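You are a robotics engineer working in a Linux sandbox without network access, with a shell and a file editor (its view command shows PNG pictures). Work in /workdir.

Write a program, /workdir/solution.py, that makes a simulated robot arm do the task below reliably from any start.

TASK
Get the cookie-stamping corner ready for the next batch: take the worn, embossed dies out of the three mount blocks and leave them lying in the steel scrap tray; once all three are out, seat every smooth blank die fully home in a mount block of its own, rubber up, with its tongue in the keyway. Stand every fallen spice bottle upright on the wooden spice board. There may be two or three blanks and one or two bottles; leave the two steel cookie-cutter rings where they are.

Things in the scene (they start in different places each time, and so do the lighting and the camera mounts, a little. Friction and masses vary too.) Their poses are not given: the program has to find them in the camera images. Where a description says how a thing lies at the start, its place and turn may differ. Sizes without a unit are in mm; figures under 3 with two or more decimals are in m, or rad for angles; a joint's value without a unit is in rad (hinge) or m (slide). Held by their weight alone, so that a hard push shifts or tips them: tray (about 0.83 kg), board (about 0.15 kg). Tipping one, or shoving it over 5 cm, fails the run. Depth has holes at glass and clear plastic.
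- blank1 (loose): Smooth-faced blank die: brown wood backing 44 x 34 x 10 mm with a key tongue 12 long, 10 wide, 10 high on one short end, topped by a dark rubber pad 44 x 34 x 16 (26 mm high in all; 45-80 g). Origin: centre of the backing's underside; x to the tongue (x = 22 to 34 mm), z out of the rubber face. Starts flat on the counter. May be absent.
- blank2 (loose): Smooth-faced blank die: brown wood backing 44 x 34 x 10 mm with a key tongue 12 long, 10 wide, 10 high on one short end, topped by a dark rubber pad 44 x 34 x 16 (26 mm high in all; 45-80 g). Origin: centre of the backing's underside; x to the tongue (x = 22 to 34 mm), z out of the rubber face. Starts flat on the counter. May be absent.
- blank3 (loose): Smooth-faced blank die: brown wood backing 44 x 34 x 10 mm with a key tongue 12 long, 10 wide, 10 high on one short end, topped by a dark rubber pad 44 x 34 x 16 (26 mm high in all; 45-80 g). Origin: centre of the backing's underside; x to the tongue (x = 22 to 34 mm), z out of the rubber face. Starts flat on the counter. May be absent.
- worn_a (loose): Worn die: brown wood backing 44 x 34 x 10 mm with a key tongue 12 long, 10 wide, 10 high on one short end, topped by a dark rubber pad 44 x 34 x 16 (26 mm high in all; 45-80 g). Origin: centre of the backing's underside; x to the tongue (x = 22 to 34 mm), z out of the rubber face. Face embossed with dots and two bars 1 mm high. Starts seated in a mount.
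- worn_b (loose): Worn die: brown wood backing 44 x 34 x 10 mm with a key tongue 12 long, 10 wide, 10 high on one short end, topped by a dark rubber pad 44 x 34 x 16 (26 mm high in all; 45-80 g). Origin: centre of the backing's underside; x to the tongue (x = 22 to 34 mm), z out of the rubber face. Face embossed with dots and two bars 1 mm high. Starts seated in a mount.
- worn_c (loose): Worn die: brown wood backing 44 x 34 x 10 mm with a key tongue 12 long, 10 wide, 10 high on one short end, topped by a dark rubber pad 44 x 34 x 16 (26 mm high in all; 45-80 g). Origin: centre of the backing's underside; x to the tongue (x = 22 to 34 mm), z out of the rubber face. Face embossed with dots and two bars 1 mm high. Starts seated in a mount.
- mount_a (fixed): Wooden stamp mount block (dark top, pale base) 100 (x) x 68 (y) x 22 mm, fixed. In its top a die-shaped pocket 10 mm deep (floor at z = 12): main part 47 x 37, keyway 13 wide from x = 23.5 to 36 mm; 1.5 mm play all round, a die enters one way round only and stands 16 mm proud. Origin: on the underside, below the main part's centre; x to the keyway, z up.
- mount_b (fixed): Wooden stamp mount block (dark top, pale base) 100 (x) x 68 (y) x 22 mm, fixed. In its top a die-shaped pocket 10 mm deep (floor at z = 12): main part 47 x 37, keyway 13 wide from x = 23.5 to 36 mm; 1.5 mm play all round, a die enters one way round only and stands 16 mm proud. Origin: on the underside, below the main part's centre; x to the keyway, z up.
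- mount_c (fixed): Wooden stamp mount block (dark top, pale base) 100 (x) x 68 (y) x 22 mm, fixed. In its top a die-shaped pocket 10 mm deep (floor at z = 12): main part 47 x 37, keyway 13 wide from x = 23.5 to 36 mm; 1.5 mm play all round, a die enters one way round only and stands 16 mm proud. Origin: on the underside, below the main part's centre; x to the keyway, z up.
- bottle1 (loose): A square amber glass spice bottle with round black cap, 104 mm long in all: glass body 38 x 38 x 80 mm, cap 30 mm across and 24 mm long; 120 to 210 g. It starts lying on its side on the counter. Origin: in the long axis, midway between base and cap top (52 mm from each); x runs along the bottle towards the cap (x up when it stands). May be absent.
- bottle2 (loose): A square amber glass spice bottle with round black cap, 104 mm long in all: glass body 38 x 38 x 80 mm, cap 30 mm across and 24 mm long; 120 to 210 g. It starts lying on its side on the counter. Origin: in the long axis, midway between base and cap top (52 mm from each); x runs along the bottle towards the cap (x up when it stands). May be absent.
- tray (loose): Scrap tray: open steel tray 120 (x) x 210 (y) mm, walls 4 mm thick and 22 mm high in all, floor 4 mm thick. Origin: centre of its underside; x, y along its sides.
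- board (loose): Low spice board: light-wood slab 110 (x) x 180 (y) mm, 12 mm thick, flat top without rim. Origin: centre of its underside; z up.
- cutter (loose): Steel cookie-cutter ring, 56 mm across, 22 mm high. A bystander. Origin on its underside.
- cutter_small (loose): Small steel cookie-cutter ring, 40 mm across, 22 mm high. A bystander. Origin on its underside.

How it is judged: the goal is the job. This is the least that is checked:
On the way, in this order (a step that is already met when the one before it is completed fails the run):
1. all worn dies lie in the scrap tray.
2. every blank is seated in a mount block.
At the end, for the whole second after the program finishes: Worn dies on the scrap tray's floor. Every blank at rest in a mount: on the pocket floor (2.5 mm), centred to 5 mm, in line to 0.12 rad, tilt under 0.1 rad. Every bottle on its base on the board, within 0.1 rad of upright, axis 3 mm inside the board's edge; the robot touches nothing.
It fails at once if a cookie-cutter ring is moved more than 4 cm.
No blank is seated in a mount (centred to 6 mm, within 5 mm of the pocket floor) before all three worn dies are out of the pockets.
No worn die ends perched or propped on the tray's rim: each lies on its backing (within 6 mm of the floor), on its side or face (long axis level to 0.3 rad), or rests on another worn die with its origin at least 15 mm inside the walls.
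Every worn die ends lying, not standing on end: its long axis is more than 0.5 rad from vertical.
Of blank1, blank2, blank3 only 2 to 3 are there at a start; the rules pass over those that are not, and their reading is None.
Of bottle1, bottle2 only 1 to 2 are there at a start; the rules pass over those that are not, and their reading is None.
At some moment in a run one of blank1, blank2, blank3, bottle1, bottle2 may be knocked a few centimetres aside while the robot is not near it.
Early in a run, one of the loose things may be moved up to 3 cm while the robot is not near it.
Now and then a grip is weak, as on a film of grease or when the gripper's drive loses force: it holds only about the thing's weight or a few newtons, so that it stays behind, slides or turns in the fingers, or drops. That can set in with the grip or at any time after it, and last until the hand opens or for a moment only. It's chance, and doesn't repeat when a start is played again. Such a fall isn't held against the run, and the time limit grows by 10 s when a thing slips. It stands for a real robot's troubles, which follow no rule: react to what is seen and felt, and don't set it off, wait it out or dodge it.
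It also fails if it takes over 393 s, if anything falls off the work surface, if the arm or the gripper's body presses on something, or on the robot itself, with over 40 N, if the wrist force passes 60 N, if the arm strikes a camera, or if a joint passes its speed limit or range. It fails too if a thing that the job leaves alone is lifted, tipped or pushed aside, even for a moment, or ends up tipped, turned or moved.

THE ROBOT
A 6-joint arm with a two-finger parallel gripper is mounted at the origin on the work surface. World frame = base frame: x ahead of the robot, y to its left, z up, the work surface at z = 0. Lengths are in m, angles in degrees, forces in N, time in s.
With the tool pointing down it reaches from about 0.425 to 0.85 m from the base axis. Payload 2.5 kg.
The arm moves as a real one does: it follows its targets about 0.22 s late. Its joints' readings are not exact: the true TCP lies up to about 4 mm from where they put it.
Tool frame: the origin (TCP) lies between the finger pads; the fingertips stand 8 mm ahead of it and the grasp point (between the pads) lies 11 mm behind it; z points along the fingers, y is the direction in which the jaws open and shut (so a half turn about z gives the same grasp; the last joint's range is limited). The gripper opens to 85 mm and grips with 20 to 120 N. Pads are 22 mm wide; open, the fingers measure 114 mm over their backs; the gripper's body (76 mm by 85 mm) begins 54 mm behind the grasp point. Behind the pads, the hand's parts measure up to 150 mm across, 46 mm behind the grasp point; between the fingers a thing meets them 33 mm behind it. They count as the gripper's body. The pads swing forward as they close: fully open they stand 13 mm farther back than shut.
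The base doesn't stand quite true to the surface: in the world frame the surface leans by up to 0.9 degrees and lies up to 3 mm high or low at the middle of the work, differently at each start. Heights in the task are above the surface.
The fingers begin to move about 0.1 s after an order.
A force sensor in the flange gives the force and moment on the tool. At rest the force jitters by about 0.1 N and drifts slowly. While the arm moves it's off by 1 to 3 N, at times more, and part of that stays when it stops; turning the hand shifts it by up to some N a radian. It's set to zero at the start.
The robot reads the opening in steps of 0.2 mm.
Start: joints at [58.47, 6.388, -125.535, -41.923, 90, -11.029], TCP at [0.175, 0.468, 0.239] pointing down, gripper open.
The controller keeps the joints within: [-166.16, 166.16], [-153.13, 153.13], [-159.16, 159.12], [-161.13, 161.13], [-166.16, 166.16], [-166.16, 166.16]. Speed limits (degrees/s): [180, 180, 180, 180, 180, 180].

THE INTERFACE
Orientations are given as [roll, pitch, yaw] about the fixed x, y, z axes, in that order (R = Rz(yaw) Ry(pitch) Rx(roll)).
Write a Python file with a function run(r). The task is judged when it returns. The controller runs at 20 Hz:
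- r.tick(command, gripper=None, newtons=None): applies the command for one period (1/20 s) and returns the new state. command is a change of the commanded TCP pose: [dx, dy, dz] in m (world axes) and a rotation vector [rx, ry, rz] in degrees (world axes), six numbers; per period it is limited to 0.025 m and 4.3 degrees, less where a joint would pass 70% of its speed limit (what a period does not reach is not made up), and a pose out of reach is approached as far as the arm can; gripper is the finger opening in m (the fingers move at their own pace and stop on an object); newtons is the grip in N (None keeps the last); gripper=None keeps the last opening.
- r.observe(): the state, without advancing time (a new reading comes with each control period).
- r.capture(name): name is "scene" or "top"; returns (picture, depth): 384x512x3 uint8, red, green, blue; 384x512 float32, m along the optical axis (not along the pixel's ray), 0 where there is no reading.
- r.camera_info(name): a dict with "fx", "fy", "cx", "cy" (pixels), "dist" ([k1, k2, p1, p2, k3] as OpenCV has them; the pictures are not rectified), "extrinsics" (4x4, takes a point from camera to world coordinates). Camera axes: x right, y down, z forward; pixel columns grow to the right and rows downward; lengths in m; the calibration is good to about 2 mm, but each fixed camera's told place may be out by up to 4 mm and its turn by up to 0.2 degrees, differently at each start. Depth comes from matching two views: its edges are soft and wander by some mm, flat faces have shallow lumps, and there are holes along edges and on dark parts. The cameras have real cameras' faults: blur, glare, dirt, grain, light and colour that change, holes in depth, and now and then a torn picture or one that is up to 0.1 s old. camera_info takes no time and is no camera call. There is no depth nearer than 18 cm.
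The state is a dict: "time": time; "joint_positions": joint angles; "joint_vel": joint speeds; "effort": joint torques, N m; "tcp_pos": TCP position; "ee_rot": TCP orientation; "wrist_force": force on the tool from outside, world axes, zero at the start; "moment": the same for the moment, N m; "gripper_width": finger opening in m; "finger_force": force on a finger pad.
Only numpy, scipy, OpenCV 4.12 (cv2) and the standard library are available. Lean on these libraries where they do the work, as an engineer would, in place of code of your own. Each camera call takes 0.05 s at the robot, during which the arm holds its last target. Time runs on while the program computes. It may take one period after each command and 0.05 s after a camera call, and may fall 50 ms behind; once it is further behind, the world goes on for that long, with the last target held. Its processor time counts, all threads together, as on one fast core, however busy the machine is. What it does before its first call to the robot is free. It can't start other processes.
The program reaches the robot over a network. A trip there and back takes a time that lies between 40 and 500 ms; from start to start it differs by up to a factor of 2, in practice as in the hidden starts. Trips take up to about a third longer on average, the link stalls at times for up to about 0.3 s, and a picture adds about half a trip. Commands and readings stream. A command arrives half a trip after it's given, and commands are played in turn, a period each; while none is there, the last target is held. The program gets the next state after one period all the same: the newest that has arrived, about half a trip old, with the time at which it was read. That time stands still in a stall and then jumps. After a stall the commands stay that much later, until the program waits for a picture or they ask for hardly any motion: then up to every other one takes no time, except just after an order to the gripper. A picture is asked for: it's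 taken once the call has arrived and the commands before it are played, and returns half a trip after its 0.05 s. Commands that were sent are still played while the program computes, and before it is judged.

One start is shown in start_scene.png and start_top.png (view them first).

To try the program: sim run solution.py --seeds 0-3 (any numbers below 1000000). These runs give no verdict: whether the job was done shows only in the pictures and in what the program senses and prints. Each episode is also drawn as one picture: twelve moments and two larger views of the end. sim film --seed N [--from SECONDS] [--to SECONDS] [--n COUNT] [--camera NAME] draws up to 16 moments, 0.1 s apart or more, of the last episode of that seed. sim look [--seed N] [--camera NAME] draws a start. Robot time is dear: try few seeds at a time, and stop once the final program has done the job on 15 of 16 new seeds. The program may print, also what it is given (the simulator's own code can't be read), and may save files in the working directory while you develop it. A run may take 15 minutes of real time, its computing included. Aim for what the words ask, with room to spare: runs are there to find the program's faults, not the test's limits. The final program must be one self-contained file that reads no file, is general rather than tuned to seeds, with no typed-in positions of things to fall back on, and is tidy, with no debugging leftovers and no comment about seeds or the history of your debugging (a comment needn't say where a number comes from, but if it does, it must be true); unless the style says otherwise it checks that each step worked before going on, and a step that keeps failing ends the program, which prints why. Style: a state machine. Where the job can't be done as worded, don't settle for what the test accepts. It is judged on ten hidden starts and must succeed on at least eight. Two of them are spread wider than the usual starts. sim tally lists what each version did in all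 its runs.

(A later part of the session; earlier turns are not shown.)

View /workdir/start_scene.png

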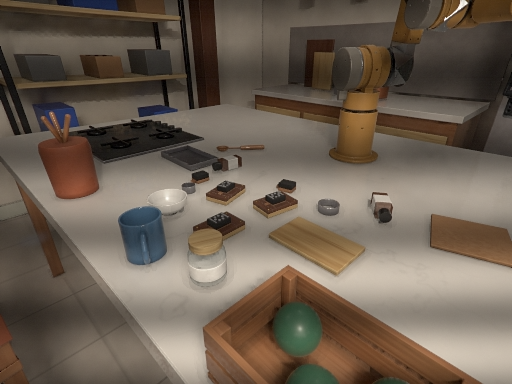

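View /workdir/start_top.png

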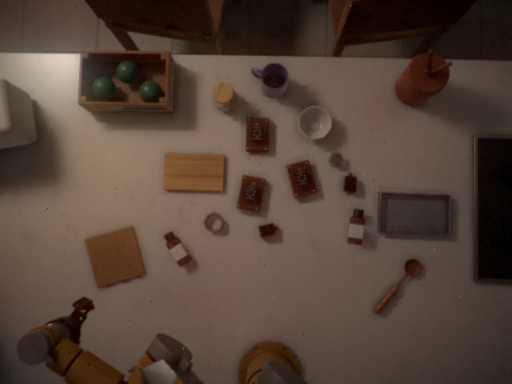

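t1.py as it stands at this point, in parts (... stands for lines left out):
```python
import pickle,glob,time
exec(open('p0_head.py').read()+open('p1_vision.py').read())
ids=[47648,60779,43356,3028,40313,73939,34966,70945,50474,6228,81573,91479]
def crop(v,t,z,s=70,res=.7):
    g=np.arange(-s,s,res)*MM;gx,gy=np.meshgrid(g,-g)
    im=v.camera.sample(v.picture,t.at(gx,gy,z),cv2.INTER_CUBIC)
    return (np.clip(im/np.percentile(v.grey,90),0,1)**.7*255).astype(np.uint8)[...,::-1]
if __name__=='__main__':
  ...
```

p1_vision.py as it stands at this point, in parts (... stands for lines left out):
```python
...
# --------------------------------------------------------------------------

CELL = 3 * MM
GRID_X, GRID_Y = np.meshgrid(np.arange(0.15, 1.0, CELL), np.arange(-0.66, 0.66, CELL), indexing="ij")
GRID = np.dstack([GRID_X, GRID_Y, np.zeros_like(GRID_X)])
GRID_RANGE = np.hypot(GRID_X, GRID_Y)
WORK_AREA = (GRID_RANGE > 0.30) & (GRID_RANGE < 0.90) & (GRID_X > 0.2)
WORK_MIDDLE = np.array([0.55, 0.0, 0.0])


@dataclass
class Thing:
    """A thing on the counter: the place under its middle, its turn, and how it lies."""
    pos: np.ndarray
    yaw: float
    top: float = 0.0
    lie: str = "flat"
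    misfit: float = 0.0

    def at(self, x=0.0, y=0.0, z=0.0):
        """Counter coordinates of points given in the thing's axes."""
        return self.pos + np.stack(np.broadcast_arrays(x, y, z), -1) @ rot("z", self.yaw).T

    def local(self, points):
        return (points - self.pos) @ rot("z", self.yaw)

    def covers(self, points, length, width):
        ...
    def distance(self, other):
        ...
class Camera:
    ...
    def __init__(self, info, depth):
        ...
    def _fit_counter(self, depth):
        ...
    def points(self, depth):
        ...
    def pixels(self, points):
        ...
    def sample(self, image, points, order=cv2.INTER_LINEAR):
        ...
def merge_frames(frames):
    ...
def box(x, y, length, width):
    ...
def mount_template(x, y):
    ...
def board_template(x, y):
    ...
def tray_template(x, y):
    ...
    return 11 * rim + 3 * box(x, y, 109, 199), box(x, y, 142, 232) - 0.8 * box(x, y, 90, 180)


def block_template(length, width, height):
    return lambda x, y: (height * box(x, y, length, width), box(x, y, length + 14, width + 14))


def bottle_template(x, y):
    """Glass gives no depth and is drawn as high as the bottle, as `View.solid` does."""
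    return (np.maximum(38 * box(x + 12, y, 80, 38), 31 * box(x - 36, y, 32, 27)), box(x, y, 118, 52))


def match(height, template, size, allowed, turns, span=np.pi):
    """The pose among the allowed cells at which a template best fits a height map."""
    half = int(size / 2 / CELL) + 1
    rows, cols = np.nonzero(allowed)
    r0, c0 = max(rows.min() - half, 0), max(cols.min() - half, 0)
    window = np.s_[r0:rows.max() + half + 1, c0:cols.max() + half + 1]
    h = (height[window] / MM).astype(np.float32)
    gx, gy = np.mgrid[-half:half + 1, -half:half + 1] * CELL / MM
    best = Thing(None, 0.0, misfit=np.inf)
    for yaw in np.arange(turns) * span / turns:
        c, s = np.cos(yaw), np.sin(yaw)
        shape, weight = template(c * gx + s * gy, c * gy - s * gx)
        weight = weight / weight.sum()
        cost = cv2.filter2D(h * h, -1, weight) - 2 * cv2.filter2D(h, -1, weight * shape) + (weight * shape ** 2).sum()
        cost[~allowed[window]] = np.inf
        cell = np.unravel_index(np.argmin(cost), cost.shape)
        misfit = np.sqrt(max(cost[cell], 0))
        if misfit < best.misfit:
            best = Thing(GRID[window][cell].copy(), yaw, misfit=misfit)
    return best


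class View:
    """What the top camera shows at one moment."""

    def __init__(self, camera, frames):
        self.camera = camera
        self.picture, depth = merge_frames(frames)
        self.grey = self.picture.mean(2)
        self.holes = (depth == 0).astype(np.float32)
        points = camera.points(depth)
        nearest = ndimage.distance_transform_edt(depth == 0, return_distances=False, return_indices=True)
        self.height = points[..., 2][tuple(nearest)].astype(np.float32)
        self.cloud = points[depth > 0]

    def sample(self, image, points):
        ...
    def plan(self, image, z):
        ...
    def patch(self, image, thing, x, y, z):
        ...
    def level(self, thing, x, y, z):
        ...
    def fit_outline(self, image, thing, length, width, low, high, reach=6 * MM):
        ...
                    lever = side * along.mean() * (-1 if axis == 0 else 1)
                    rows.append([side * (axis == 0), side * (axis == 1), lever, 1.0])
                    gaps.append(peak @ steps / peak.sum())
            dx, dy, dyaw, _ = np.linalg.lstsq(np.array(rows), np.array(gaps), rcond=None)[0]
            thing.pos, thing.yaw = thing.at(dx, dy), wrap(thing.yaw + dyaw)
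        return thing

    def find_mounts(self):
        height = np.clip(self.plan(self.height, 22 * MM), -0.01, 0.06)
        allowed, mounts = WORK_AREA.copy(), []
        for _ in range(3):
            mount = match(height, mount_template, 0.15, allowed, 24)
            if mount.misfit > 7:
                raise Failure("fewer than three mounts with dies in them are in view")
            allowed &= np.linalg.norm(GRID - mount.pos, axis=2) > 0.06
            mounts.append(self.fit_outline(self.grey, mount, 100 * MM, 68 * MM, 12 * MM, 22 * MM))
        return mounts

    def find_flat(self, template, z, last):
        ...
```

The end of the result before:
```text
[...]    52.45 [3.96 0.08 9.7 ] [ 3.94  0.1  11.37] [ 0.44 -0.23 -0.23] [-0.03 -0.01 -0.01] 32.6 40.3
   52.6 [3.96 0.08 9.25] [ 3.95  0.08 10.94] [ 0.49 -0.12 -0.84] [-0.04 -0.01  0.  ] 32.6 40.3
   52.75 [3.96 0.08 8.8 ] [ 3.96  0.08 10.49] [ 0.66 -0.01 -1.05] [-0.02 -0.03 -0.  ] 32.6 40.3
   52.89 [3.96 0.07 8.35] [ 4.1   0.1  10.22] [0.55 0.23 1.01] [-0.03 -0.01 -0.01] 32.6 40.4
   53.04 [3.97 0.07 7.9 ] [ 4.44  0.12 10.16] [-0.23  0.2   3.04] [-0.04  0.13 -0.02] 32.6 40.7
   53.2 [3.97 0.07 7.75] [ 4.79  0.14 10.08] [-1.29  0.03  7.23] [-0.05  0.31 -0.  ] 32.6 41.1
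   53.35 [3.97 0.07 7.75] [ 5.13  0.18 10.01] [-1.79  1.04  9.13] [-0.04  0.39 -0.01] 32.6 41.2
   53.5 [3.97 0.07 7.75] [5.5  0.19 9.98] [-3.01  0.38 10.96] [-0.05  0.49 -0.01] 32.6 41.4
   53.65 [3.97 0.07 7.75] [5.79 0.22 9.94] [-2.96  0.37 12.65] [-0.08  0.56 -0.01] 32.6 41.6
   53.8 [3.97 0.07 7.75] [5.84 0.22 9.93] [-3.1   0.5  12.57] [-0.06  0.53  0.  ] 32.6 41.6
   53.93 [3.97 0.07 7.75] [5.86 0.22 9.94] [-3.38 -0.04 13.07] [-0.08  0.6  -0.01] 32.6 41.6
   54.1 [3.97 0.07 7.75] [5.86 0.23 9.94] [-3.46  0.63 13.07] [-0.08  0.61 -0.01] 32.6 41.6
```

```bash
cd /workdir; cat > t2.py <<'E'
from t1 import *
L,R,lean,fr,info,pos,yaw=pickle.load(open('data/e1.pkl','rb'))
cam=Camera(info,merge_frames(fr)[1]);v=View(cam,fr);m=Thing(pos,yaw)
g=np.arange(-70,70,.35)*MM;gx,gy=np.meshgrid(g,-g)
h=v.sample(v.height,m.at(gx,gy,.02))
cv2.imwrite('pics/m.png',np.hstack([crop(v,m,.017,70,.35),cv2.applyColorMap(np.clip((h+.01)/.06*255,0,255).astype(np.uint8),cv2.COLORMAP_TURBO),cv2.resize(v.picture[...,::-1].astype(np.uint8),(533,400))]))
E
python3 t2.py
```

View /workdir/pics/m.png

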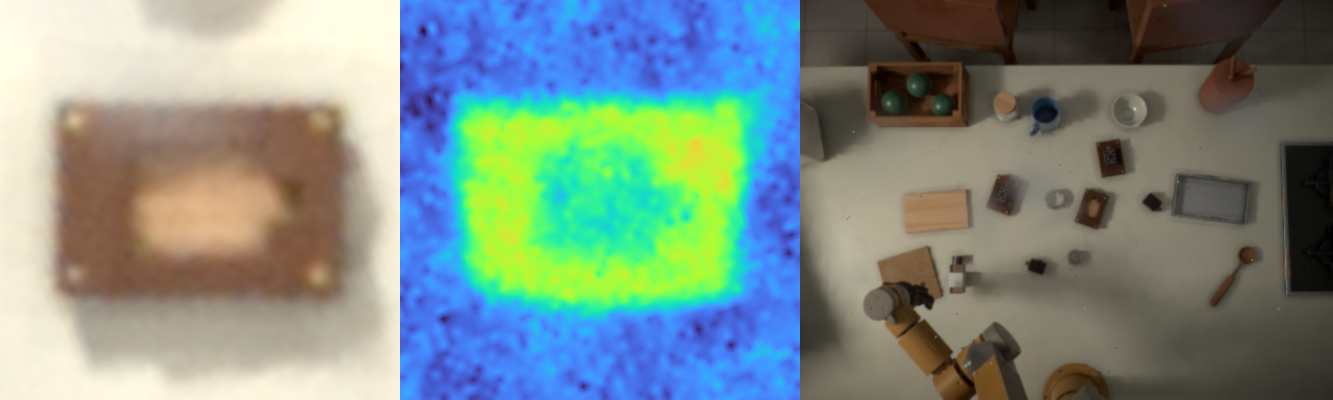

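```bash
cd /workdir; python3 - <<'E'
s=open('p1_vision.py').read()
a=s.index('def match(');b=s.index('class View')
s=s[:a]+'''def ring_template(radius):
    def template(x, y):
        off = np.hypot(x, y) - radius
        return 7 * np.exp(-off ** 2 / 32), np.exp(-off ** 2 / 200)
    return template


def near(pos, radius):
    """The grid cells within a radius of a place."""
    return np.hypot(GRID_X - pos[0], GRID_Y - pos[1]) < radius


def match(height, template, size, allowed, degrees):
    """The pose, among the allowed cells and the given turns, at which a template best fits a height map."""
    half = int(size / 2 / CELL) + 1
    rows, cols = np.nonzero(allowed)
    window = np.s_[max(rows.min() - half, 0):rows.max() + half + 1, max(cols.min() - half, 0):cols.max() + half + 1]
    h = (height[window] / MM).astype(np.float32)
    gx, gy = np.mgrid[-half:half + 1, -half:half + 1] * CELL / MM
    best = Thing(None, 0.0, misfit=np.inf)
    for yaw in np.radians(degrees):
        c, s = np.cos(yaw), np.sin(yaw)
        shape, weight = template(c * gx + s * gy, c * gy - s * gx)
        weight = weight / weight.sum()
        cost = cv2.filter2D(h * h, -1, weight) - 2 * cv2.filter2D(h, -1, weight * shape) + (weight * shape ** 2).sum()
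        cost[~allowed[window]] = np.inf
        cell = np.unravel_index(np.argmin(cost), cost.shape)
        misfit = np.sqrt(max(cost[cell], 0))
        if misfit < best.misfit:
            best = Thing(GRID[window][cell].copy(), yaw, misfit=misfit)
    return best


def match_finely(height, template, size, allowed, span, step):
    """`match` over a span of turns, then again in small steps around the best."""
    rough = match(height, template, size, allowed, np.arange(0, span, step))
    turns = np.degrees(rough.yaw) + np.linspace(-0.6, 0.6, 7) * step
    return match(height, template, size, near(rough.pos, 8 * MM), turns)


def blobs(mask, least):
    """The connected parts of a mask that have at least so many cells."""
    labels, _ = ndimage.label(mask)
    sizes = np.bincount(labels.ravel())
    return [labels == k for k in np.nonzero(sizes >= least)[0] if k]


'''+s[b:]
a=s.index('    def find_mounts')
s=s[:a]+'''    def end_contrast(self, image, thing, z):
        """How much higher `image` is at the tongue's place than beside it: front end less rear end."""
        def contrast(x):
            middle, left, right = (self.patch(image, thing, x, y, z).mean() for y in ((-3, 3), (10, 15), (-15, -10)))
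            return middle - (left + right) / 2
        return contrast((26, 32)) - contrast((-32, -26))

    def keyway_votes(self, mount, empty):
        """Evidence that the keyway lies along the mount's x: tongue and pocket floor are pale, the keyway is low."""
        red = self.picture[..., 0]
        votes = 10 * self.end_contrast(red, mount, 14 if empty else 22) / np.percentile(red, 80)
        return votes - (self.end_contrast(self.height, mount, 18) / (4 * MM) if empty else 0)

    def find_mounts(self):
        height = np.clip(self.plan(self.height, 22 * MM), -0.01, 0.06)
        allowed, mounts = WORK_AREA & (height > 0.025), []
        for _ in range(3):
            mount = match(height, mount_template, 0.15, allowed, np.arange(0, 180, 7.5))
            if mount.misfit > 7:
                raise Failure("fewer than three mounts with dies in them are in view")
            allowed &= ~near(mount.pos, 0.06)
            mounts.append(self.fit_outline(self.grey, mount, 100 * MM, 68 * MM, 12 * MM, MOUNT_TOP))
        return mounts

    def find_flat(self, template, z, last):
        """The tray or the board, sought near where it last was, if it has been seen."""
        height = np.clip(self.plan(self.height, z), -0.005, 0.016)
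        return match_finely(height, template, 0.28, WORK_AREA if last is None else near(last.pos, 0.06), 180, 5)

    def die_in_pocket(self, mount):
        """The heights of the four quarters of the pocket's place, above the mount's top."""
        rim = np.median([self.level(mount, x, y, 22) for x, y in (
            ((-44, -32), (-26, 26)), ((32, 44), (-26, 26)), ((-30, 30), (24, 29)), ((-30, 30), (-29, -24)))])
        return np.array([self.level(mount, x, y, 38) - rim for x in ((-16, -4), (4, 16)) for y in ((-11, -2), (2, 11))])

    def find_bottles(self, support):
        """Lying and standing bottles; glass shows as holes in the depth that are darker than the counter."""
        glass = self.plan(self.holes, 30 * MM) > 0.5
        grey = self.plan(self.grey, 30 * MM)
        glass &= grey < 0.9 * ndimage.uniform_filter(grey, 25)
        solid = np.where(glass, 38 * MM, np.clip(self.plan(self.height, 36 * MM) - support, -0.01, 0.07))
        bottles = []
        tall = self.plan(self.height, 0.11) - support
        for blob in blobs(WORK_AREA & (tall > 0.085), 30):
            cap = Thing(GRID[blob].mean(0), 0.0, lie="standing")
            cap.top = self.level(cap, (-6, 6), (-6, 6), 110)
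            if blob.sum() < 190 and 0.095 < cap.top < 0.125:
                bottles.append(cap)
        for blob in blobs(WORK_AREA & (ndimage.uniform_filter(solid, 7) > 0.027), 60):
            while (blob & glass).sum() > 25:
                bottle = match_finely(solid, bottle_template, 0.135, blob, 360, 10)
                inside = bottle.covers(GRID, 0.112, 0.048)
                if bottle.misfit > 9 or (inside & glass).sum() < 40:
                    break
                bottle.top = self.level(bottle, (-30, 0), (-10, 10), 38)
                bottles.append(bottle)
                blob &= ~inside
        return bottles

    def find_dies(self, support, ignore, suspect):
        """Loose dies.  A poor fit counts as a die only in `suspect` cells, as it does when it lies propped."""
        height = np.clip(self.plan(self.height, 28 * MM) - support, -0.01, 0.06)
        height[ignore] = 0
        dies = []
        for blob in blobs(WORK_AREA & (ndimage.uniform_filter(height, 3) > 0.017), 45):
            while 45 <= blob.sum() < 900:
                fits = {lie: match(height, block_template(*size), 0.075, blob, np.arange(0, 180, 10))
                        for lie, size in DIE_LIES.items()}
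                lie = min(fits, key=lambda name: fits[name].misfit)
                die = fits[lie]
                inside = die.covers(GRID, 0.052, 0.042)
                if die.misfit > 7 and (inside & suspect).sum() < 60:
                    break
                die.lie = lie
                dies.append(self.examine_die(die, np.mean(support[inside])))
                height[inside] = 0
                blob &= ~inside
        return dies

    def examine_die(self, die, floor):
        """Refine a die's pose and tell how it lies.  On its backing, x points to the tongue; on its side or end,
        y points to the rubber face."""
        length, width, height = DIE_LIES[die.lie]
        z = height + floor / MM
        die.top = self.level(die, (-12, 12), (-8, 8), z)
        if floor < 14 * MM:
            self.fit_outline(self.grey, die, length * MM, width * MM, floor, z * MM)
        if die.lie != "flat":
            warmth = self.picture[..., 0] - self.picture[..., 2]
            left, right = (self.patch(warmth, die, (-13, 13), y, z).mean() for y in ((5, 10), (-10, -5)))
            die.yaw = wrap(die.yaw + np.pi * (left > right))
            return die
        die.yaw = wrap(die.yaw + np.pi * (self.end_contrast(self.picture[..., 2], die, z - 16) > 0))
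        face = self.patch(self.grey, die, (-15, 15), (-11, 11), z)
        die.embossed = face.std() / (np.percentile(self.grey, 80) - face.mean())
        slope = (abs(self.level(die, (8, 16), (-10, 10), z) - self.level(die, (-16, -8), (-10, 10), z))
                 + abs(self.level(die, (-15, 15), (5, 11), z) - self.level(die, (-15, 15), (-11, -5), z)))
        die.tongue = self.end_contrast(self.height, die, z)
        die.slope = slope
        if slope > 8 * MM or abs(die.top - z * MM) > 7 * MM:
            die.lie = "propped"
        elif abs(die.tongue) > 11 * MM:
            die.lie = "face"
        return die

    def find_rings(self, ignore):
        """Points on the cutter rings, which the depth shows far lower than they are."""
        height = self.plan(self.height, 15 * MM)
        allowed = WORK_AREA & ~ndimage.binary_dilation(ignore, iterations=4)
        height = np.where(ignore, 0, np.clip(height, -0.004, 0.012))
        angles = np.linspace(0, 2 * np.pi, 40)
        points = []
        for radius in (27, 19):
            ring = match(height, ring_template(radius), 0.1, allowed, [0])
            allowed &= ~near(ring.pos, 0.035)
            points.append(ring.at((radius + 1) * MM * np.cos(angles), (radius + 1) * MM * np.sin(angles), 22 * MM))
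        return np.vstack(points)

    def obstacles(self):
        """Points on everything that rises from the counter, the parked robot left out."""
        raised = (ndimage.median_filter(self.height, 3) > 6 * MM) & (self.holes == 0)
        p = self.points[raised]
        reach = np.hypot(p[:, 0], p[:, 1])
        robot = (reach < 0.3) | ((p[:, 2] > 0.06) & (p[:, 0] < 0.33))
        p = p[~robot & (reach < 1.1)]
        tall = p[p[:, 2] > 0.06][::3]
        return np.vstack([p, tall * [1, 1, 0.7], tall * [1, 1, 0.4]])


'''
s=s.replace('''        points = camera.points(depth)
''','''        self.points = camera.points(depth)
''').replace("self.height = points[","self.height = self.points[").replace("        self.cloud = points[depth > 0]\n","")
s=s.replace('''    misfit: float = 0.0
''','''    misfit: float = 0.0
    embossed: float = 0.0
    worn: bool = False
''').replace("@dataclass\n","@dataclass(eq=False)\n")
s=s.replace('''WORK_MIDDLE = np.array([0.55, 0.0, 0.0])
''','''WORK_MIDDLE = np.array([0.55, 0.0, 0.0])

DIE_LENGTH, DIE_WIDTH, DIE_HEIGHT = 44 * MM, 34 * MM, 26 * MM
DIE_LIES = {"flat": (44, 34, 26), "side": (44, 26, 34), "end": (34, 26, 44)}    # outline and height, mm
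MOUNT_TOP, POCKET_FLOOR, POCKET_PLAY = 22 * MM, 12 * MM, 1.5 * MM
TRAY_FLOOR, TRAY_RIM, BOARD_TOP = 4 * MM, 22 * MM, 12 * MM
BOTTLE_LENGTH, BOTTLE_WIDTH, CAP_WIDTH = 104 * MM, 38 * MM, 30 * MM
''')
s=s.replace('''as `View.solid` does."""''','''as in `View.find_bottles`."""''')
open('p1_vision.py','w').write(s)
E
cat > t3.py <<'E'
from t1 import *
np.set_printoptions(precision=3,suppress=True,linewidth=200)
out=[]
for f in [f'k{k}' for k in ids]+['g0','g1']:
    d=pickle.load(open(f'data/{f}.pkl','rb'))
    cam=Camera(d['info']['top'],merge_frames(d['top'])[1]);v=View(cam,d['top'][:3]);t0=time.time()
    M=v.find_mounts();T=v.find_flat(tray_template,.02,None);B=v.find_flat(board_template,.012,None);t1=time.time()
    T=v.find_flat(tray_template,.02,T);B=v.find_flat(board_template,.012,B)
    sup=np.zeros_like(GRID_X);ign=sup>1
    for m in M:
        if np.cos(m.yaw)<0:m.yaw+=np.pi
        sup[m.covers(GRID,.1,.068)]=.022;ign|=m.covers(GRID,.06,.05)
    sup[B.covers(GRID,.11,.18)]=.012
    t2=time.time();bo=v.find_bottles(sup);t3=time.time()
    for b in bo:ign|=b.covers(GRID,.116,.052)
    D=v.find_dies(sup,ign,sup>1);t4=time.time()
    big=ndimage.binary_dilation(ndimage.binary_opening(v.plan(v.height,.015)>.009,iterations=2),iterations=1)|ign|T.covers(GRID,.135,.225)
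    Rg=v.find_rings(big);O=v.obstacles();t5=time.time()
    print(f,np.diff([t0,t1,t2,t3,t4,t5]).round(2),len(O),'key',np.array([v.keyway_votes(m,False) for m in M]),'pocket',np.round([v.die_in_pocket(m)*1e3 for m in M]).tolist())
    print('   bot',[(b.lie,round(float(b.misfit),1),round(b.top*1e3)) for b in bo],[(x.lie,np.array([x.misfit,x.top*1e3,getattr(x,'tongue',0)*1e3,getattr(x,'slope',0)*1e3,x.embossed,v.end_contrast(v.picture[...,2],x,10)])) for x in D])
    im=cv2.resize(np.clip(v.picture*200/np.percentile(v.grey,90),0,255).astype(np.uint8)[...,::-1],None,fx=2,fy=2)
    px=lambda p:(cam.pixels(p)*2+.5).round().astype(np.int32)
    for q in px(O[::3]):cv2.circle(im,tuple(map(int,q)),0,(255,0,255))
    for q in px(Rg):cv2.circle(im,tuple(map(int,q)),1,(0,0,255))
    for t,l,w,z in [(m,.1,.068,.022) for m in M]+[(T,.12,.21,.022),(B,.11,.18,.012)]+[(b,.104,.038,.038) for b in bo]+[(x,.044,.034,.026) for x in D]:
        cv2.polylines(im,[px(t.at(np.array([1,1,-1,-1,1,1,1.4])*l/2,np.array([0,1,1,-1,-1,0,0])*w/2,z))],False,(0,255,0))
    out.append(cv2.resize(im[120:640,140:960],None,fx=.75,fy=.75,interpolation=cv2.INTER_AREA))
out.append(out[0]*0)
cv2.imwrite('pics/m.png',np.vstack([np.hstack(out[k:k+3]) for k in range(0,15,3)]))
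E
python3 t3.py
```

View /workdir/pics/m.png

```text
k47648 [1.38 0.27 0.26 0.35 0.06] 30292 key [2.314 1.989 1.434] pocket [[18.0, 16.0, 18.0, 16.0], [15.0, 16.0, 13.0, 17.0], [16.0, 16.0, 16.0, 14.0]]
   bot [('flat', 8.8, 40), ('flat', 6.8, 37)] [('flat', array([  3.712,  25.532,   4.692,   2.116,   0.021, -36.52 ])), ('flat', array([  4.352,  24.575,  10.614,   2.484,   0.022, -28.793]))]
k60779 [1.51 0.29 0.28 0.51 0.06] 29721 key [0.673 1.129 1.059] pocket [[15.0, 16.0, 17.0, 18.0], [14.0, 16.0, 17.0, 18.0], [14.0, 14.0, 16.0, 16.0]]
   bot [('standing', 0.0, 99), ('flat', 6.2, 37)] [('flat', array([  4.663,  24.615,   6.737,   1.769,   0.012, -39.726])), ('flat', array([  3.829,  25.955,   4.136,   2.923,   0.013, -48.916]))]
k43356 [1.45 0.3  0.28 0.43 0.06] 29485 key [1.599 1.453 1.927] pocket [[16.0, 15.0, 16.0, 18.0], [12.0, 13.0, 17.0, 16.0], [19.0, 18.0, 18.0, 17.0]]
   bot [('standing', 0.0, 104), ('flat', 8.8, 37)] [('flat', array([  4.142,  27.397,   0.852,   5.301,   0.021, -36.804])), ('flat', array([  4.594,  22.798,   4.542,   3.525,   0.018, -30.8  ]))]
k3028 [1.58 0.3  0.15 0.41 0.06] 29942 key [1.063 1.378 2.47 ] pocket [[17.0, 14.0, 15.0, 14.0], [16.0, 17.0, 16.0, 15.0], [16.0, 17.0, 19.0, 17.0]]
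   bot [('standing', 0.0, 105), ('flat', 7.9, 38)] [('flat', array([  4.149,  25.949,   2.282,   2.43 ,   0.012, -25.511])), ('flat', array([  3.452,  25.517,   7.027,   4.114,   0.008, -43.419]))]
k40313 [1.46 0.29 0.26 0.32 0.06] 29492 key [ 1.136 -0.007  0.93 ] pocket [[19.0, 19.0, 16.0, 17.0], [17.0, 17.0, 16.0, 18.0], [15.0, 15.0, 15.0, 14.0]]
   bot [('standing', 0.0, 106), ('flat', 8.3, 35)] [('flat', array([  4.095,  24.102,   3.894,   2.108,   0.014, -47.822])), ('flat', array([  4.379,  26.471,   6.787,   2.437,   0.018, -44.575]))]
k73939 [1.42 0.29 0.38 0.45 0.06] 30503 key [1.163 1.393 0.996] pocket [[15.0, 19.0, 17.0, 18.0], [14.0, 16.0, 16.0, 17.0], [16.0, 14.0, 15.0, 16.0]]
   bot [('standing', 0.0, 101), ('flat', 8.0, 38), ('flat', 6.9, 37)] [('flat', array([  4.145,  25.578,   5.392,   5.476,   0.015, -45.215])), ('flat', array([  4.12 ,  25.48 ,   4.601,   1.469,   0.013, -39.28 ])), ('flat', array([  4.004,  25.445,   6.511,   3.645,   0.015, -50.244]))]
k34966 [1.36 0.27 0.25 0.36 0.06] 29960 key [1.285 1.878 2.474] pocket [[20.0, 19.0, 17.0, 16.0], [19.0, 17.0, 19.0, 17.0], [15.0, 16.0, 13.0, 16.0]]
   bot [('standing', 0.0, 102), ('flat', 7.0, 39)] [('flat', array([  4.086,  24.841,   6.832,   2.164,   0.031, -37.329])), ('flat', array([  4.313,  24.758,   7.913,   5.189,   0.015, -28.695]))]
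k70945 [1.53 0.29 0.32 0.44 0.06] 29501 key [2.139 3.26  1.865] pocket [[18.0, 17.0, 16.0, 17.0], [18.0, 15.0, 14.0, 16.0], [17.0, 17.0, 15.0, 17.0]]
   bot [('flat', 8.1, 39)] [('flat', array([  3.681,  25.699,   7.436,   0.387,   0.018, -52.196])), ('flat', array([  4.541,  23.587,   4.832,   1.385,   0.016, -41.22 ]))]
k50474 [1.51 0.3  0.22 0.42 0.06] 29631 key [2.775 1.349 2.015] pocket [[14.0, 14.0, 14.0, 15.0], [17.0, 19.0, 15.0, 14.0], [16.0, 18.0, 14.0, 15.0]]
   bot [('standing', 0.0, 101), ('flat', 7.7, 38)] [('flat', array([  5.075,  28.601,   5.298,   3.614,   0.012, -44.76 ])), ('flat', array([  4.646,  27.273,   3.163,   0.987,   0.018, -50.679])), ('flat', array([  4.011,  23.715,   3.278,   0.762,   0.013, -39.452]))]
k6228 [1.51 0.3  0.15 0.47 0.06] 29464 key [1.816 1.296 1.344] pocket [[15.0, 15.0, 17.0, 16.0], [16.0, 19.0, 17.0, 17.0], [15.0, 14.0, 14.0, 15.0]]
   bot [('standing', 0.0, 109)] [('flat', array([  3.83 ,  25.998,   2.27 ,   2.365,   0.028, -58.174])), ('flat', array([  4.027,  26.744,   3.908,   1.927,   0.022, -47.355])), ('flat', array([  4.163,  26.011,   7.182,   6.265,   0.019, -36.82 ]))]
k81573 [1.5  0.29 0.21 0.38 0.06] 30586 key [2.706 2.466 2.491] pocket [[16.0, 15.0, 15.0, 17.0], [16.0, 15.0, 17.0, 16.0], [15.0, 14.0, 17.0, 16.0]]
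   bot [('standing', 0.0, 102), ('flat', 7.6, 38), ('flat', 7.7, 37)] [('flat', array([  4.85 ,  27.855,   1.126,   2.138,   0.011, -63.926])), ('flat', array([  4.563,  25.503,   5.   ,   1.46 ,   0.011, -44.827]))]
k91479 [1.48 0.3  0.21 0.46 0.06] 29775 key [1.991 1.962 1.529] pocket [[18.0, 18.0, 17.0, 17.0], [16.0, 14.0, 14.0, 14.0], [19.0, 21.0, 16.0, 18.0]]
   bot [('standing', 0.0, 99), ('flat', 8.9, 38)] [('flat', array([  3.924,  24.746,   6.316,   4.215,   0.017, -25.287])), ('flat', array([  4.908,  28.738,   2.108,   1.313,   0.024, -18.096])), ('flat', array([  4.297,  26.318,   4.104,   0.586,   0.02 , -31.97 ]))]
g0 [1.5  0.3  0.2  0.38 0.06] 30118 key [2.117 1.49  0.881] pocket [[14.0, 13.0, 17.0, 17.0], [19.0, 18.0, 18.0, 18.0], [15.0, 15.0, 15.0, 17.0]]
   bot [('flat', 8.5, 39)] [('flat', array([  4.139,  25.058,   3.103,   3.041,   0.025, -38.053])), ('flat', array([  4.487,  25.895,   1.703,   1.69 ,   0.012, -38.638]))]
g1 [1.49 0.3  0.28 0.42 0.06] 29913 key [2.061 1.889 1.932] pocket [[17.0, 15.0, 16.0, 14.0], [15.0, 16.0, 15.0, 18.0], [17.0, 17.0, 15.0, 15.0]]
   bot [('standing', 0.0, 111), ('flat', 8.0, 39), ('flat', 8.3, 35)] [('flat', array([  4.694,  24.896,   2.627,   3.574,   0.012, -44.005])), ('flat', array([  3.907,  23.459,   4.208,   4.558,   0.018, -60.377]))]
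```

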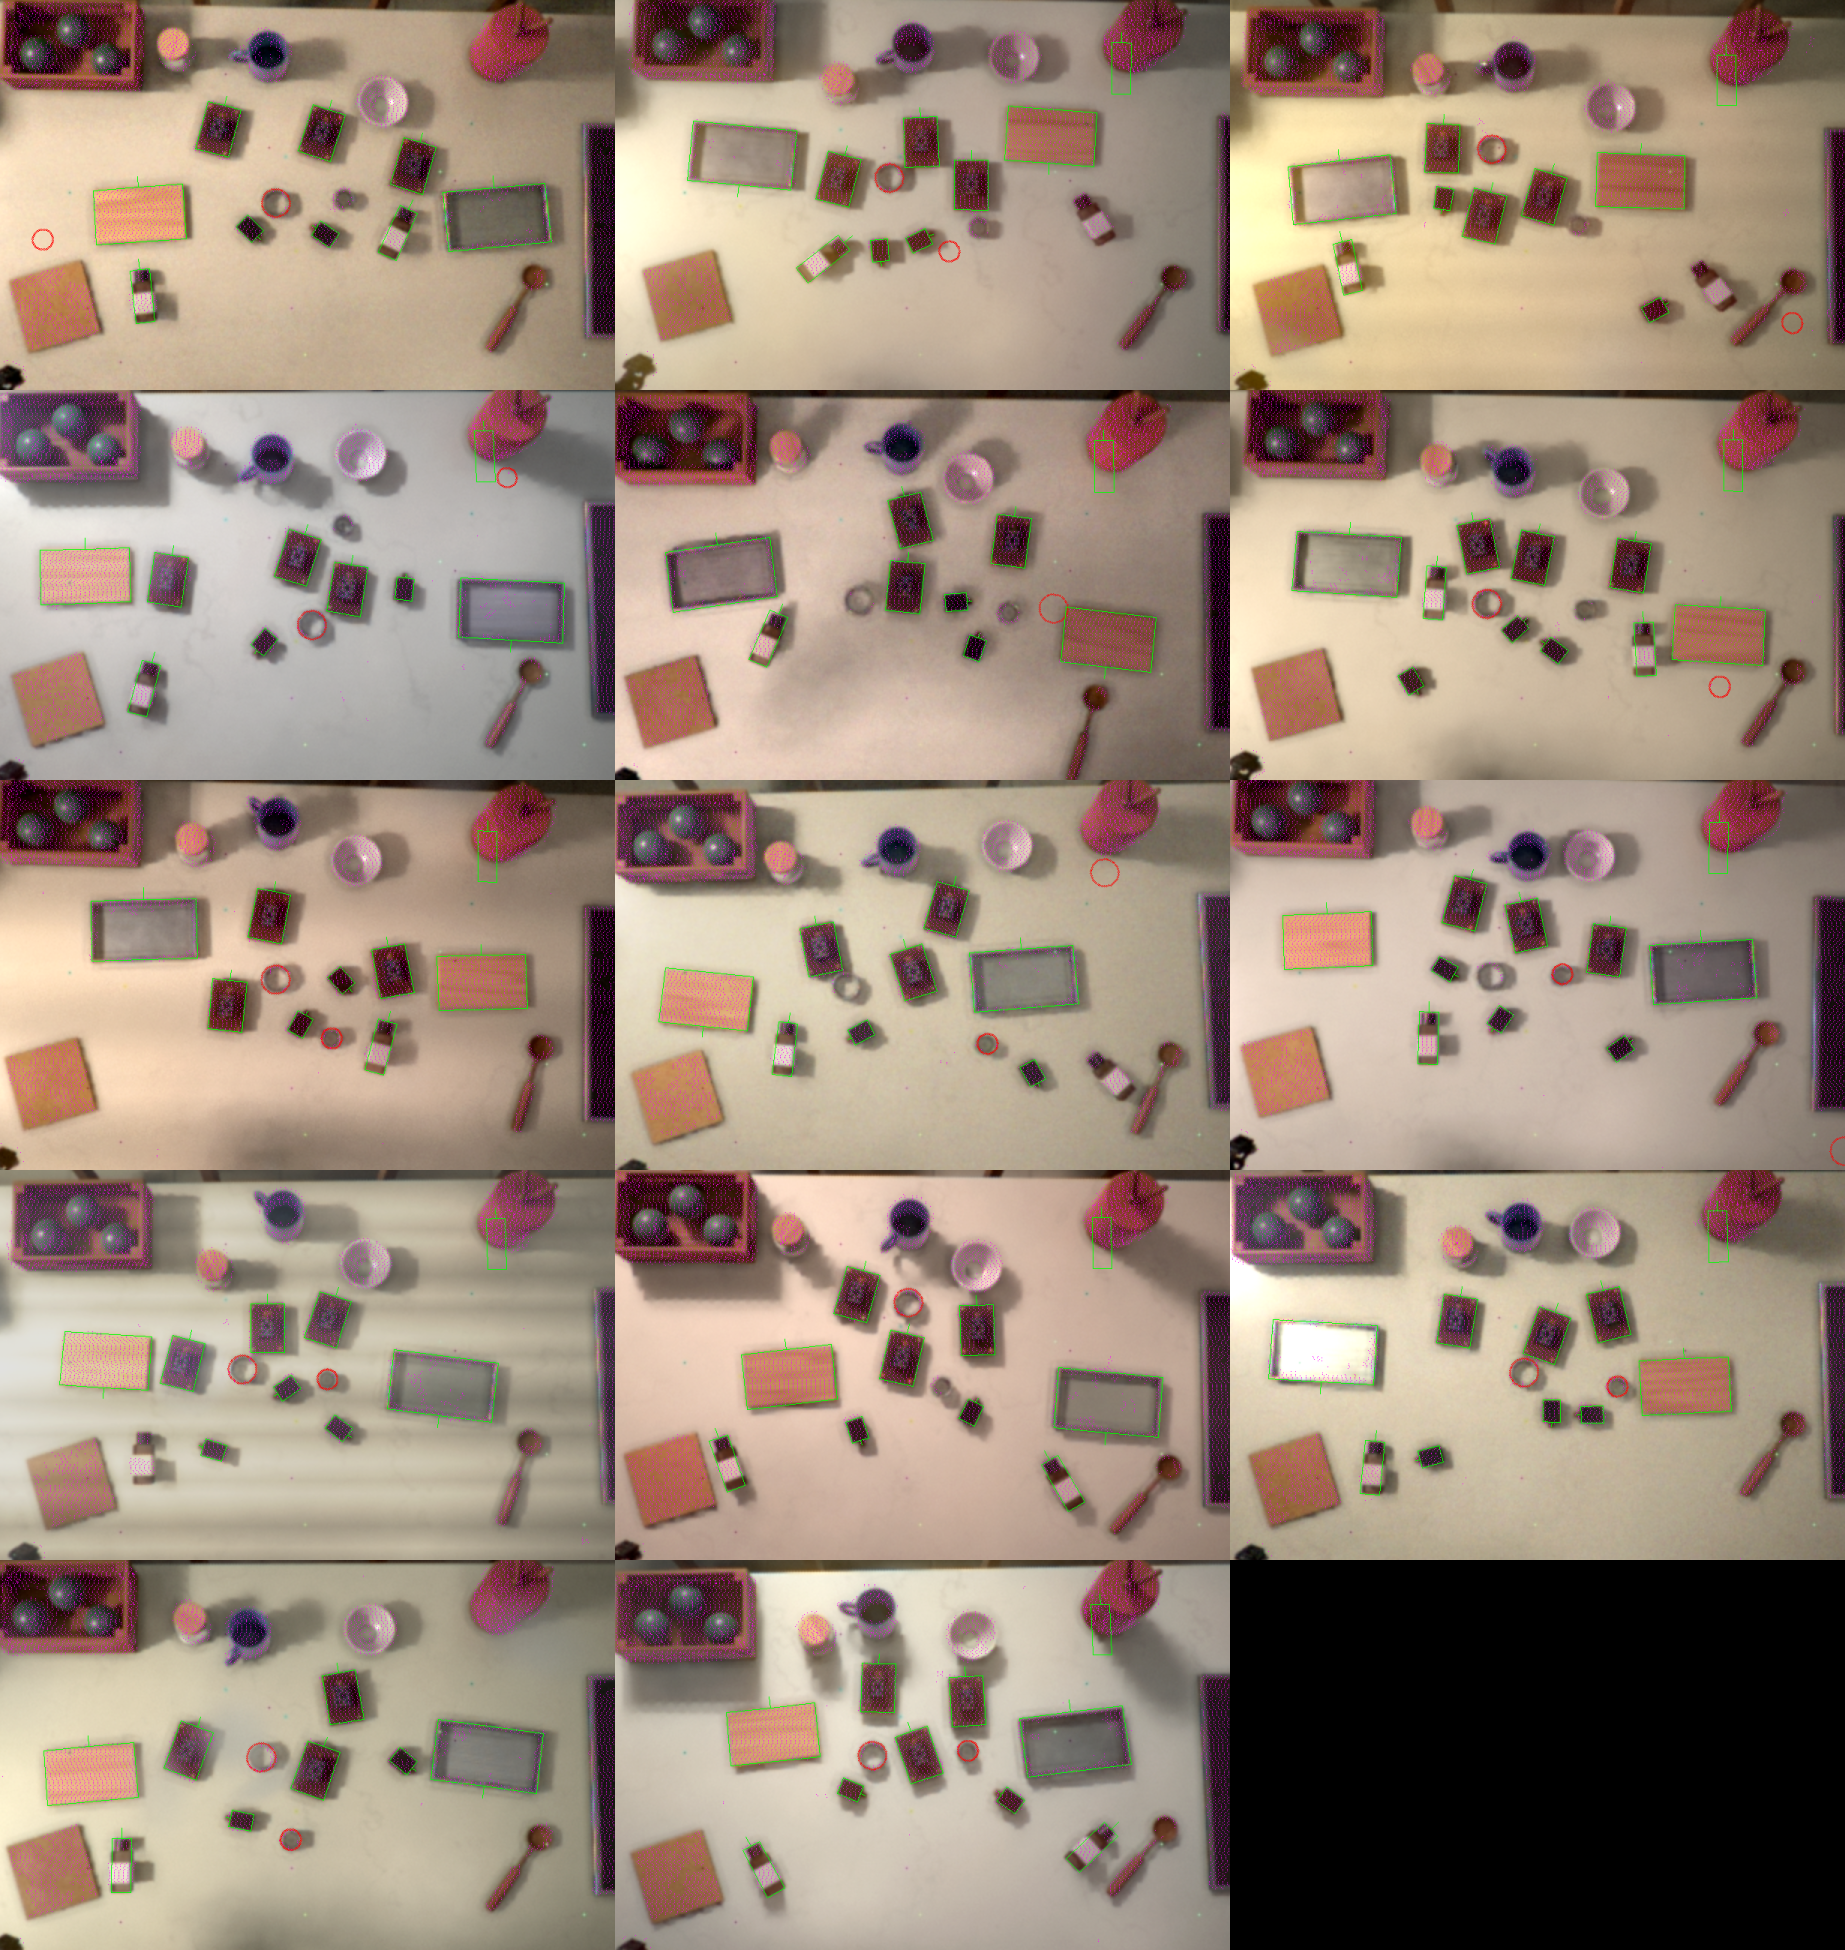

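```bash
cd /workdir; python3 - <<'E'
s=open('p1_vision.py').read()
a=s.index('def bottle_template');b=s.index('def ring_template')
s=s[:a]+'''def bottle_template(x, y):
    """Bare glass, at the base and at the shoulder, gives no depth and is drawn as GLASS high."""
    body = box(x + 12, y, 82, 40) * (GLASS / MM - (GLASS / MM - 38) * box(x + 15, y, 48, 99))
    return np.maximum(body, 31 * box(x - 38, y, 28, 27)), box(x, y, 118, 52)


'''+s[b:]
s=s.replace("WORK_MIDDLE = np.array([0.55, 0.0, 0.0])\n","WORK_MIDDLE = np.array([0.55, 0.0, 0.0])\nGLASS = 70 * MM\n")
a=s.index('    def find_bottles');b=s.index('    def find_dies')
s=s[:a]+'''    def shade(self, z):
        """How much darker than the counter around it each grid cell is, from 0 to 1."""
        grey = self.plan(self.grey, z)
        counter = cv2.blur(cv2.dilate(cv2.blur(grey, (5, 5)), np.ones((21, 21))), (21, 21))
        return np.clip(1 - grey / counter, 0, 1)

    def find_bottles(self, support):
        """Lying and standing bottles.  Their glass shows as dark holes in the depth."""
        glass = (self.plan(self.holes, 20 * MM) > 0.5) & (self.shade(20 * MM) > 0.12)
        solid = np.where(glass, GLASS, np.clip(self.plan(self.height, 30 * MM) - support, -0.01, 0.045))
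        bottles = []
        for blob in blobs(self.plan(self.height, 0.11) > 0.085, 30):
            cap = Thing(GRID[blob].mean(0), 0.0, lie="standing")
            cap.top = float(np.percentile(self.plan(self.height, 0.11)[blob], 70))
            if blob.sum() < 220 and WORK_AREA[blob].all() and 0.095 < cap.top < 0.125:
                bottles.append(cap)
                glass &= ~near(cap.pos, 0.03)
        for blob in blobs(WORK_AREA & (ndimage.uniform_filter(solid, 7) > 0.027), 60):
            while (blob & glass).sum() > 25:
                bottle = match_finely(solid, bottle_template, 0.135, blob, 360, 10)
                inside = bottle.covers(GRID, 0.112, 0.048)
                if bottle.misfit > 17:
                    break
                bottle.top = self.level(bottle, (-30, 0), (-10, 10), 38)
                bottles.append(bottle)
                blob &= ~inside
        return bottles

'''+s[b:]
a=s.index('    def find_rings');b=s.index('    def obstacles')
s=s[:a]+'''    def find_rings(self, ignore):
        """Points on the cutter rings, which are grey and which the depth shows far lower than they are."""
        height = self.plan(self.height, 12 * MM)
        ignore = ignore | ndimage.binary_dilation(ndimage.binary_opening(height > 9 * MM, iterations=2), iterations=2)
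        evidence = np.clip(height, 0, 8 * MM) * np.clip(self.shade(12 * MM) / 0.25, 0, 1) * ~ignore
        allowed = WORK_AREA & ~ndimage.binary_dilation(ignore, iterations=3)
        angles = np.linspace(0, 2 * np.pi, 40)
        points = []
        for radius in (27, 19):
            ring = match(evidence, ring_template(radius), 0.1, allowed, [0])
            allowed &= ~near(ring.pos, 0.035)
            points.append(ring.at((radius + 1) * MM * np.cos(angles), (radius + 1) * MM * np.sin(angles), 22 * MM))
        return np.vstack(points)

'''+s[b:]
s=s.replace("return 7 * np.exp(-off ** 2 / 32), np.exp(-off ** 2 / 200)","return 8 * np.exp(-off ** 2 / 32), np.exp(-off ** 2 / 120)")
s=s.replace("abs(die.tongue) > 11","abs(die.tongue) > 14")
open('p1_vision.py','w').write(s)
s=open('t3.py').read()
s=s.replace("ndimage.binary_dilation(ndimage.binary_opening(v.plan(v.height,.015)>.009,iterations=2),iterations=1)|","").replace("for q in px(O[::3])","for q in px(O[:0])")
open('t3.py','w').write(s)
E
python3 t3.py | grep bot | cut -c1-70
```

View /workdir/pics/m.png

```text
   bot [('flat', 15.2, 40), ('flat', 14.9, 37)] [('flat', array([  3.7
   bot [('flat', 13.2, 37), ('flat', 16.7, 38)] [('flat', array([  4.6
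   bot [('flat', 16.8, 37), ('flat', 16.6, 37)] [('flat', array([  4.1
   bot [('flat', 14.9, 38)] [('flat', array([  4.149,  25.949,   2.282
   bot [('flat', 14.9, 35)] [('flat', array([  4.095,  24.102,   3.894
   bot [('flat', 15.5, 38), ('flat', 15.5, 38)] [('flat', array([  4.1
   bot [('flat', 14.0, 39)] [('flat', array([  4.086,  24.841,   6.832
   bot [('flat', 16.0, 40), ('flat', 16.1, 39)] [('flat', array([  3.6
   bot [('flat', 13.5, 37)] [('flat', array([  5.075,  28.601,   5.298
   bot [] [('flat', array([  3.83 ,  25.998,   2.27 ,   2.365,   0.028
   bot [('flat', 15.2, 38), ('flat', 15.4, 37)] [('flat', array([  4.8
   bot [('flat', 15.4, 38)] [('flat', array([  3.924,  24.746,   6.316
   bot [('flat', 15.2, 40)] [('flat', array([  4.139,  25.058,   3.103
   bot [('flat', 15.1, 38), ('flat', 16.2, 35)] [('flat', array([  4.6
```

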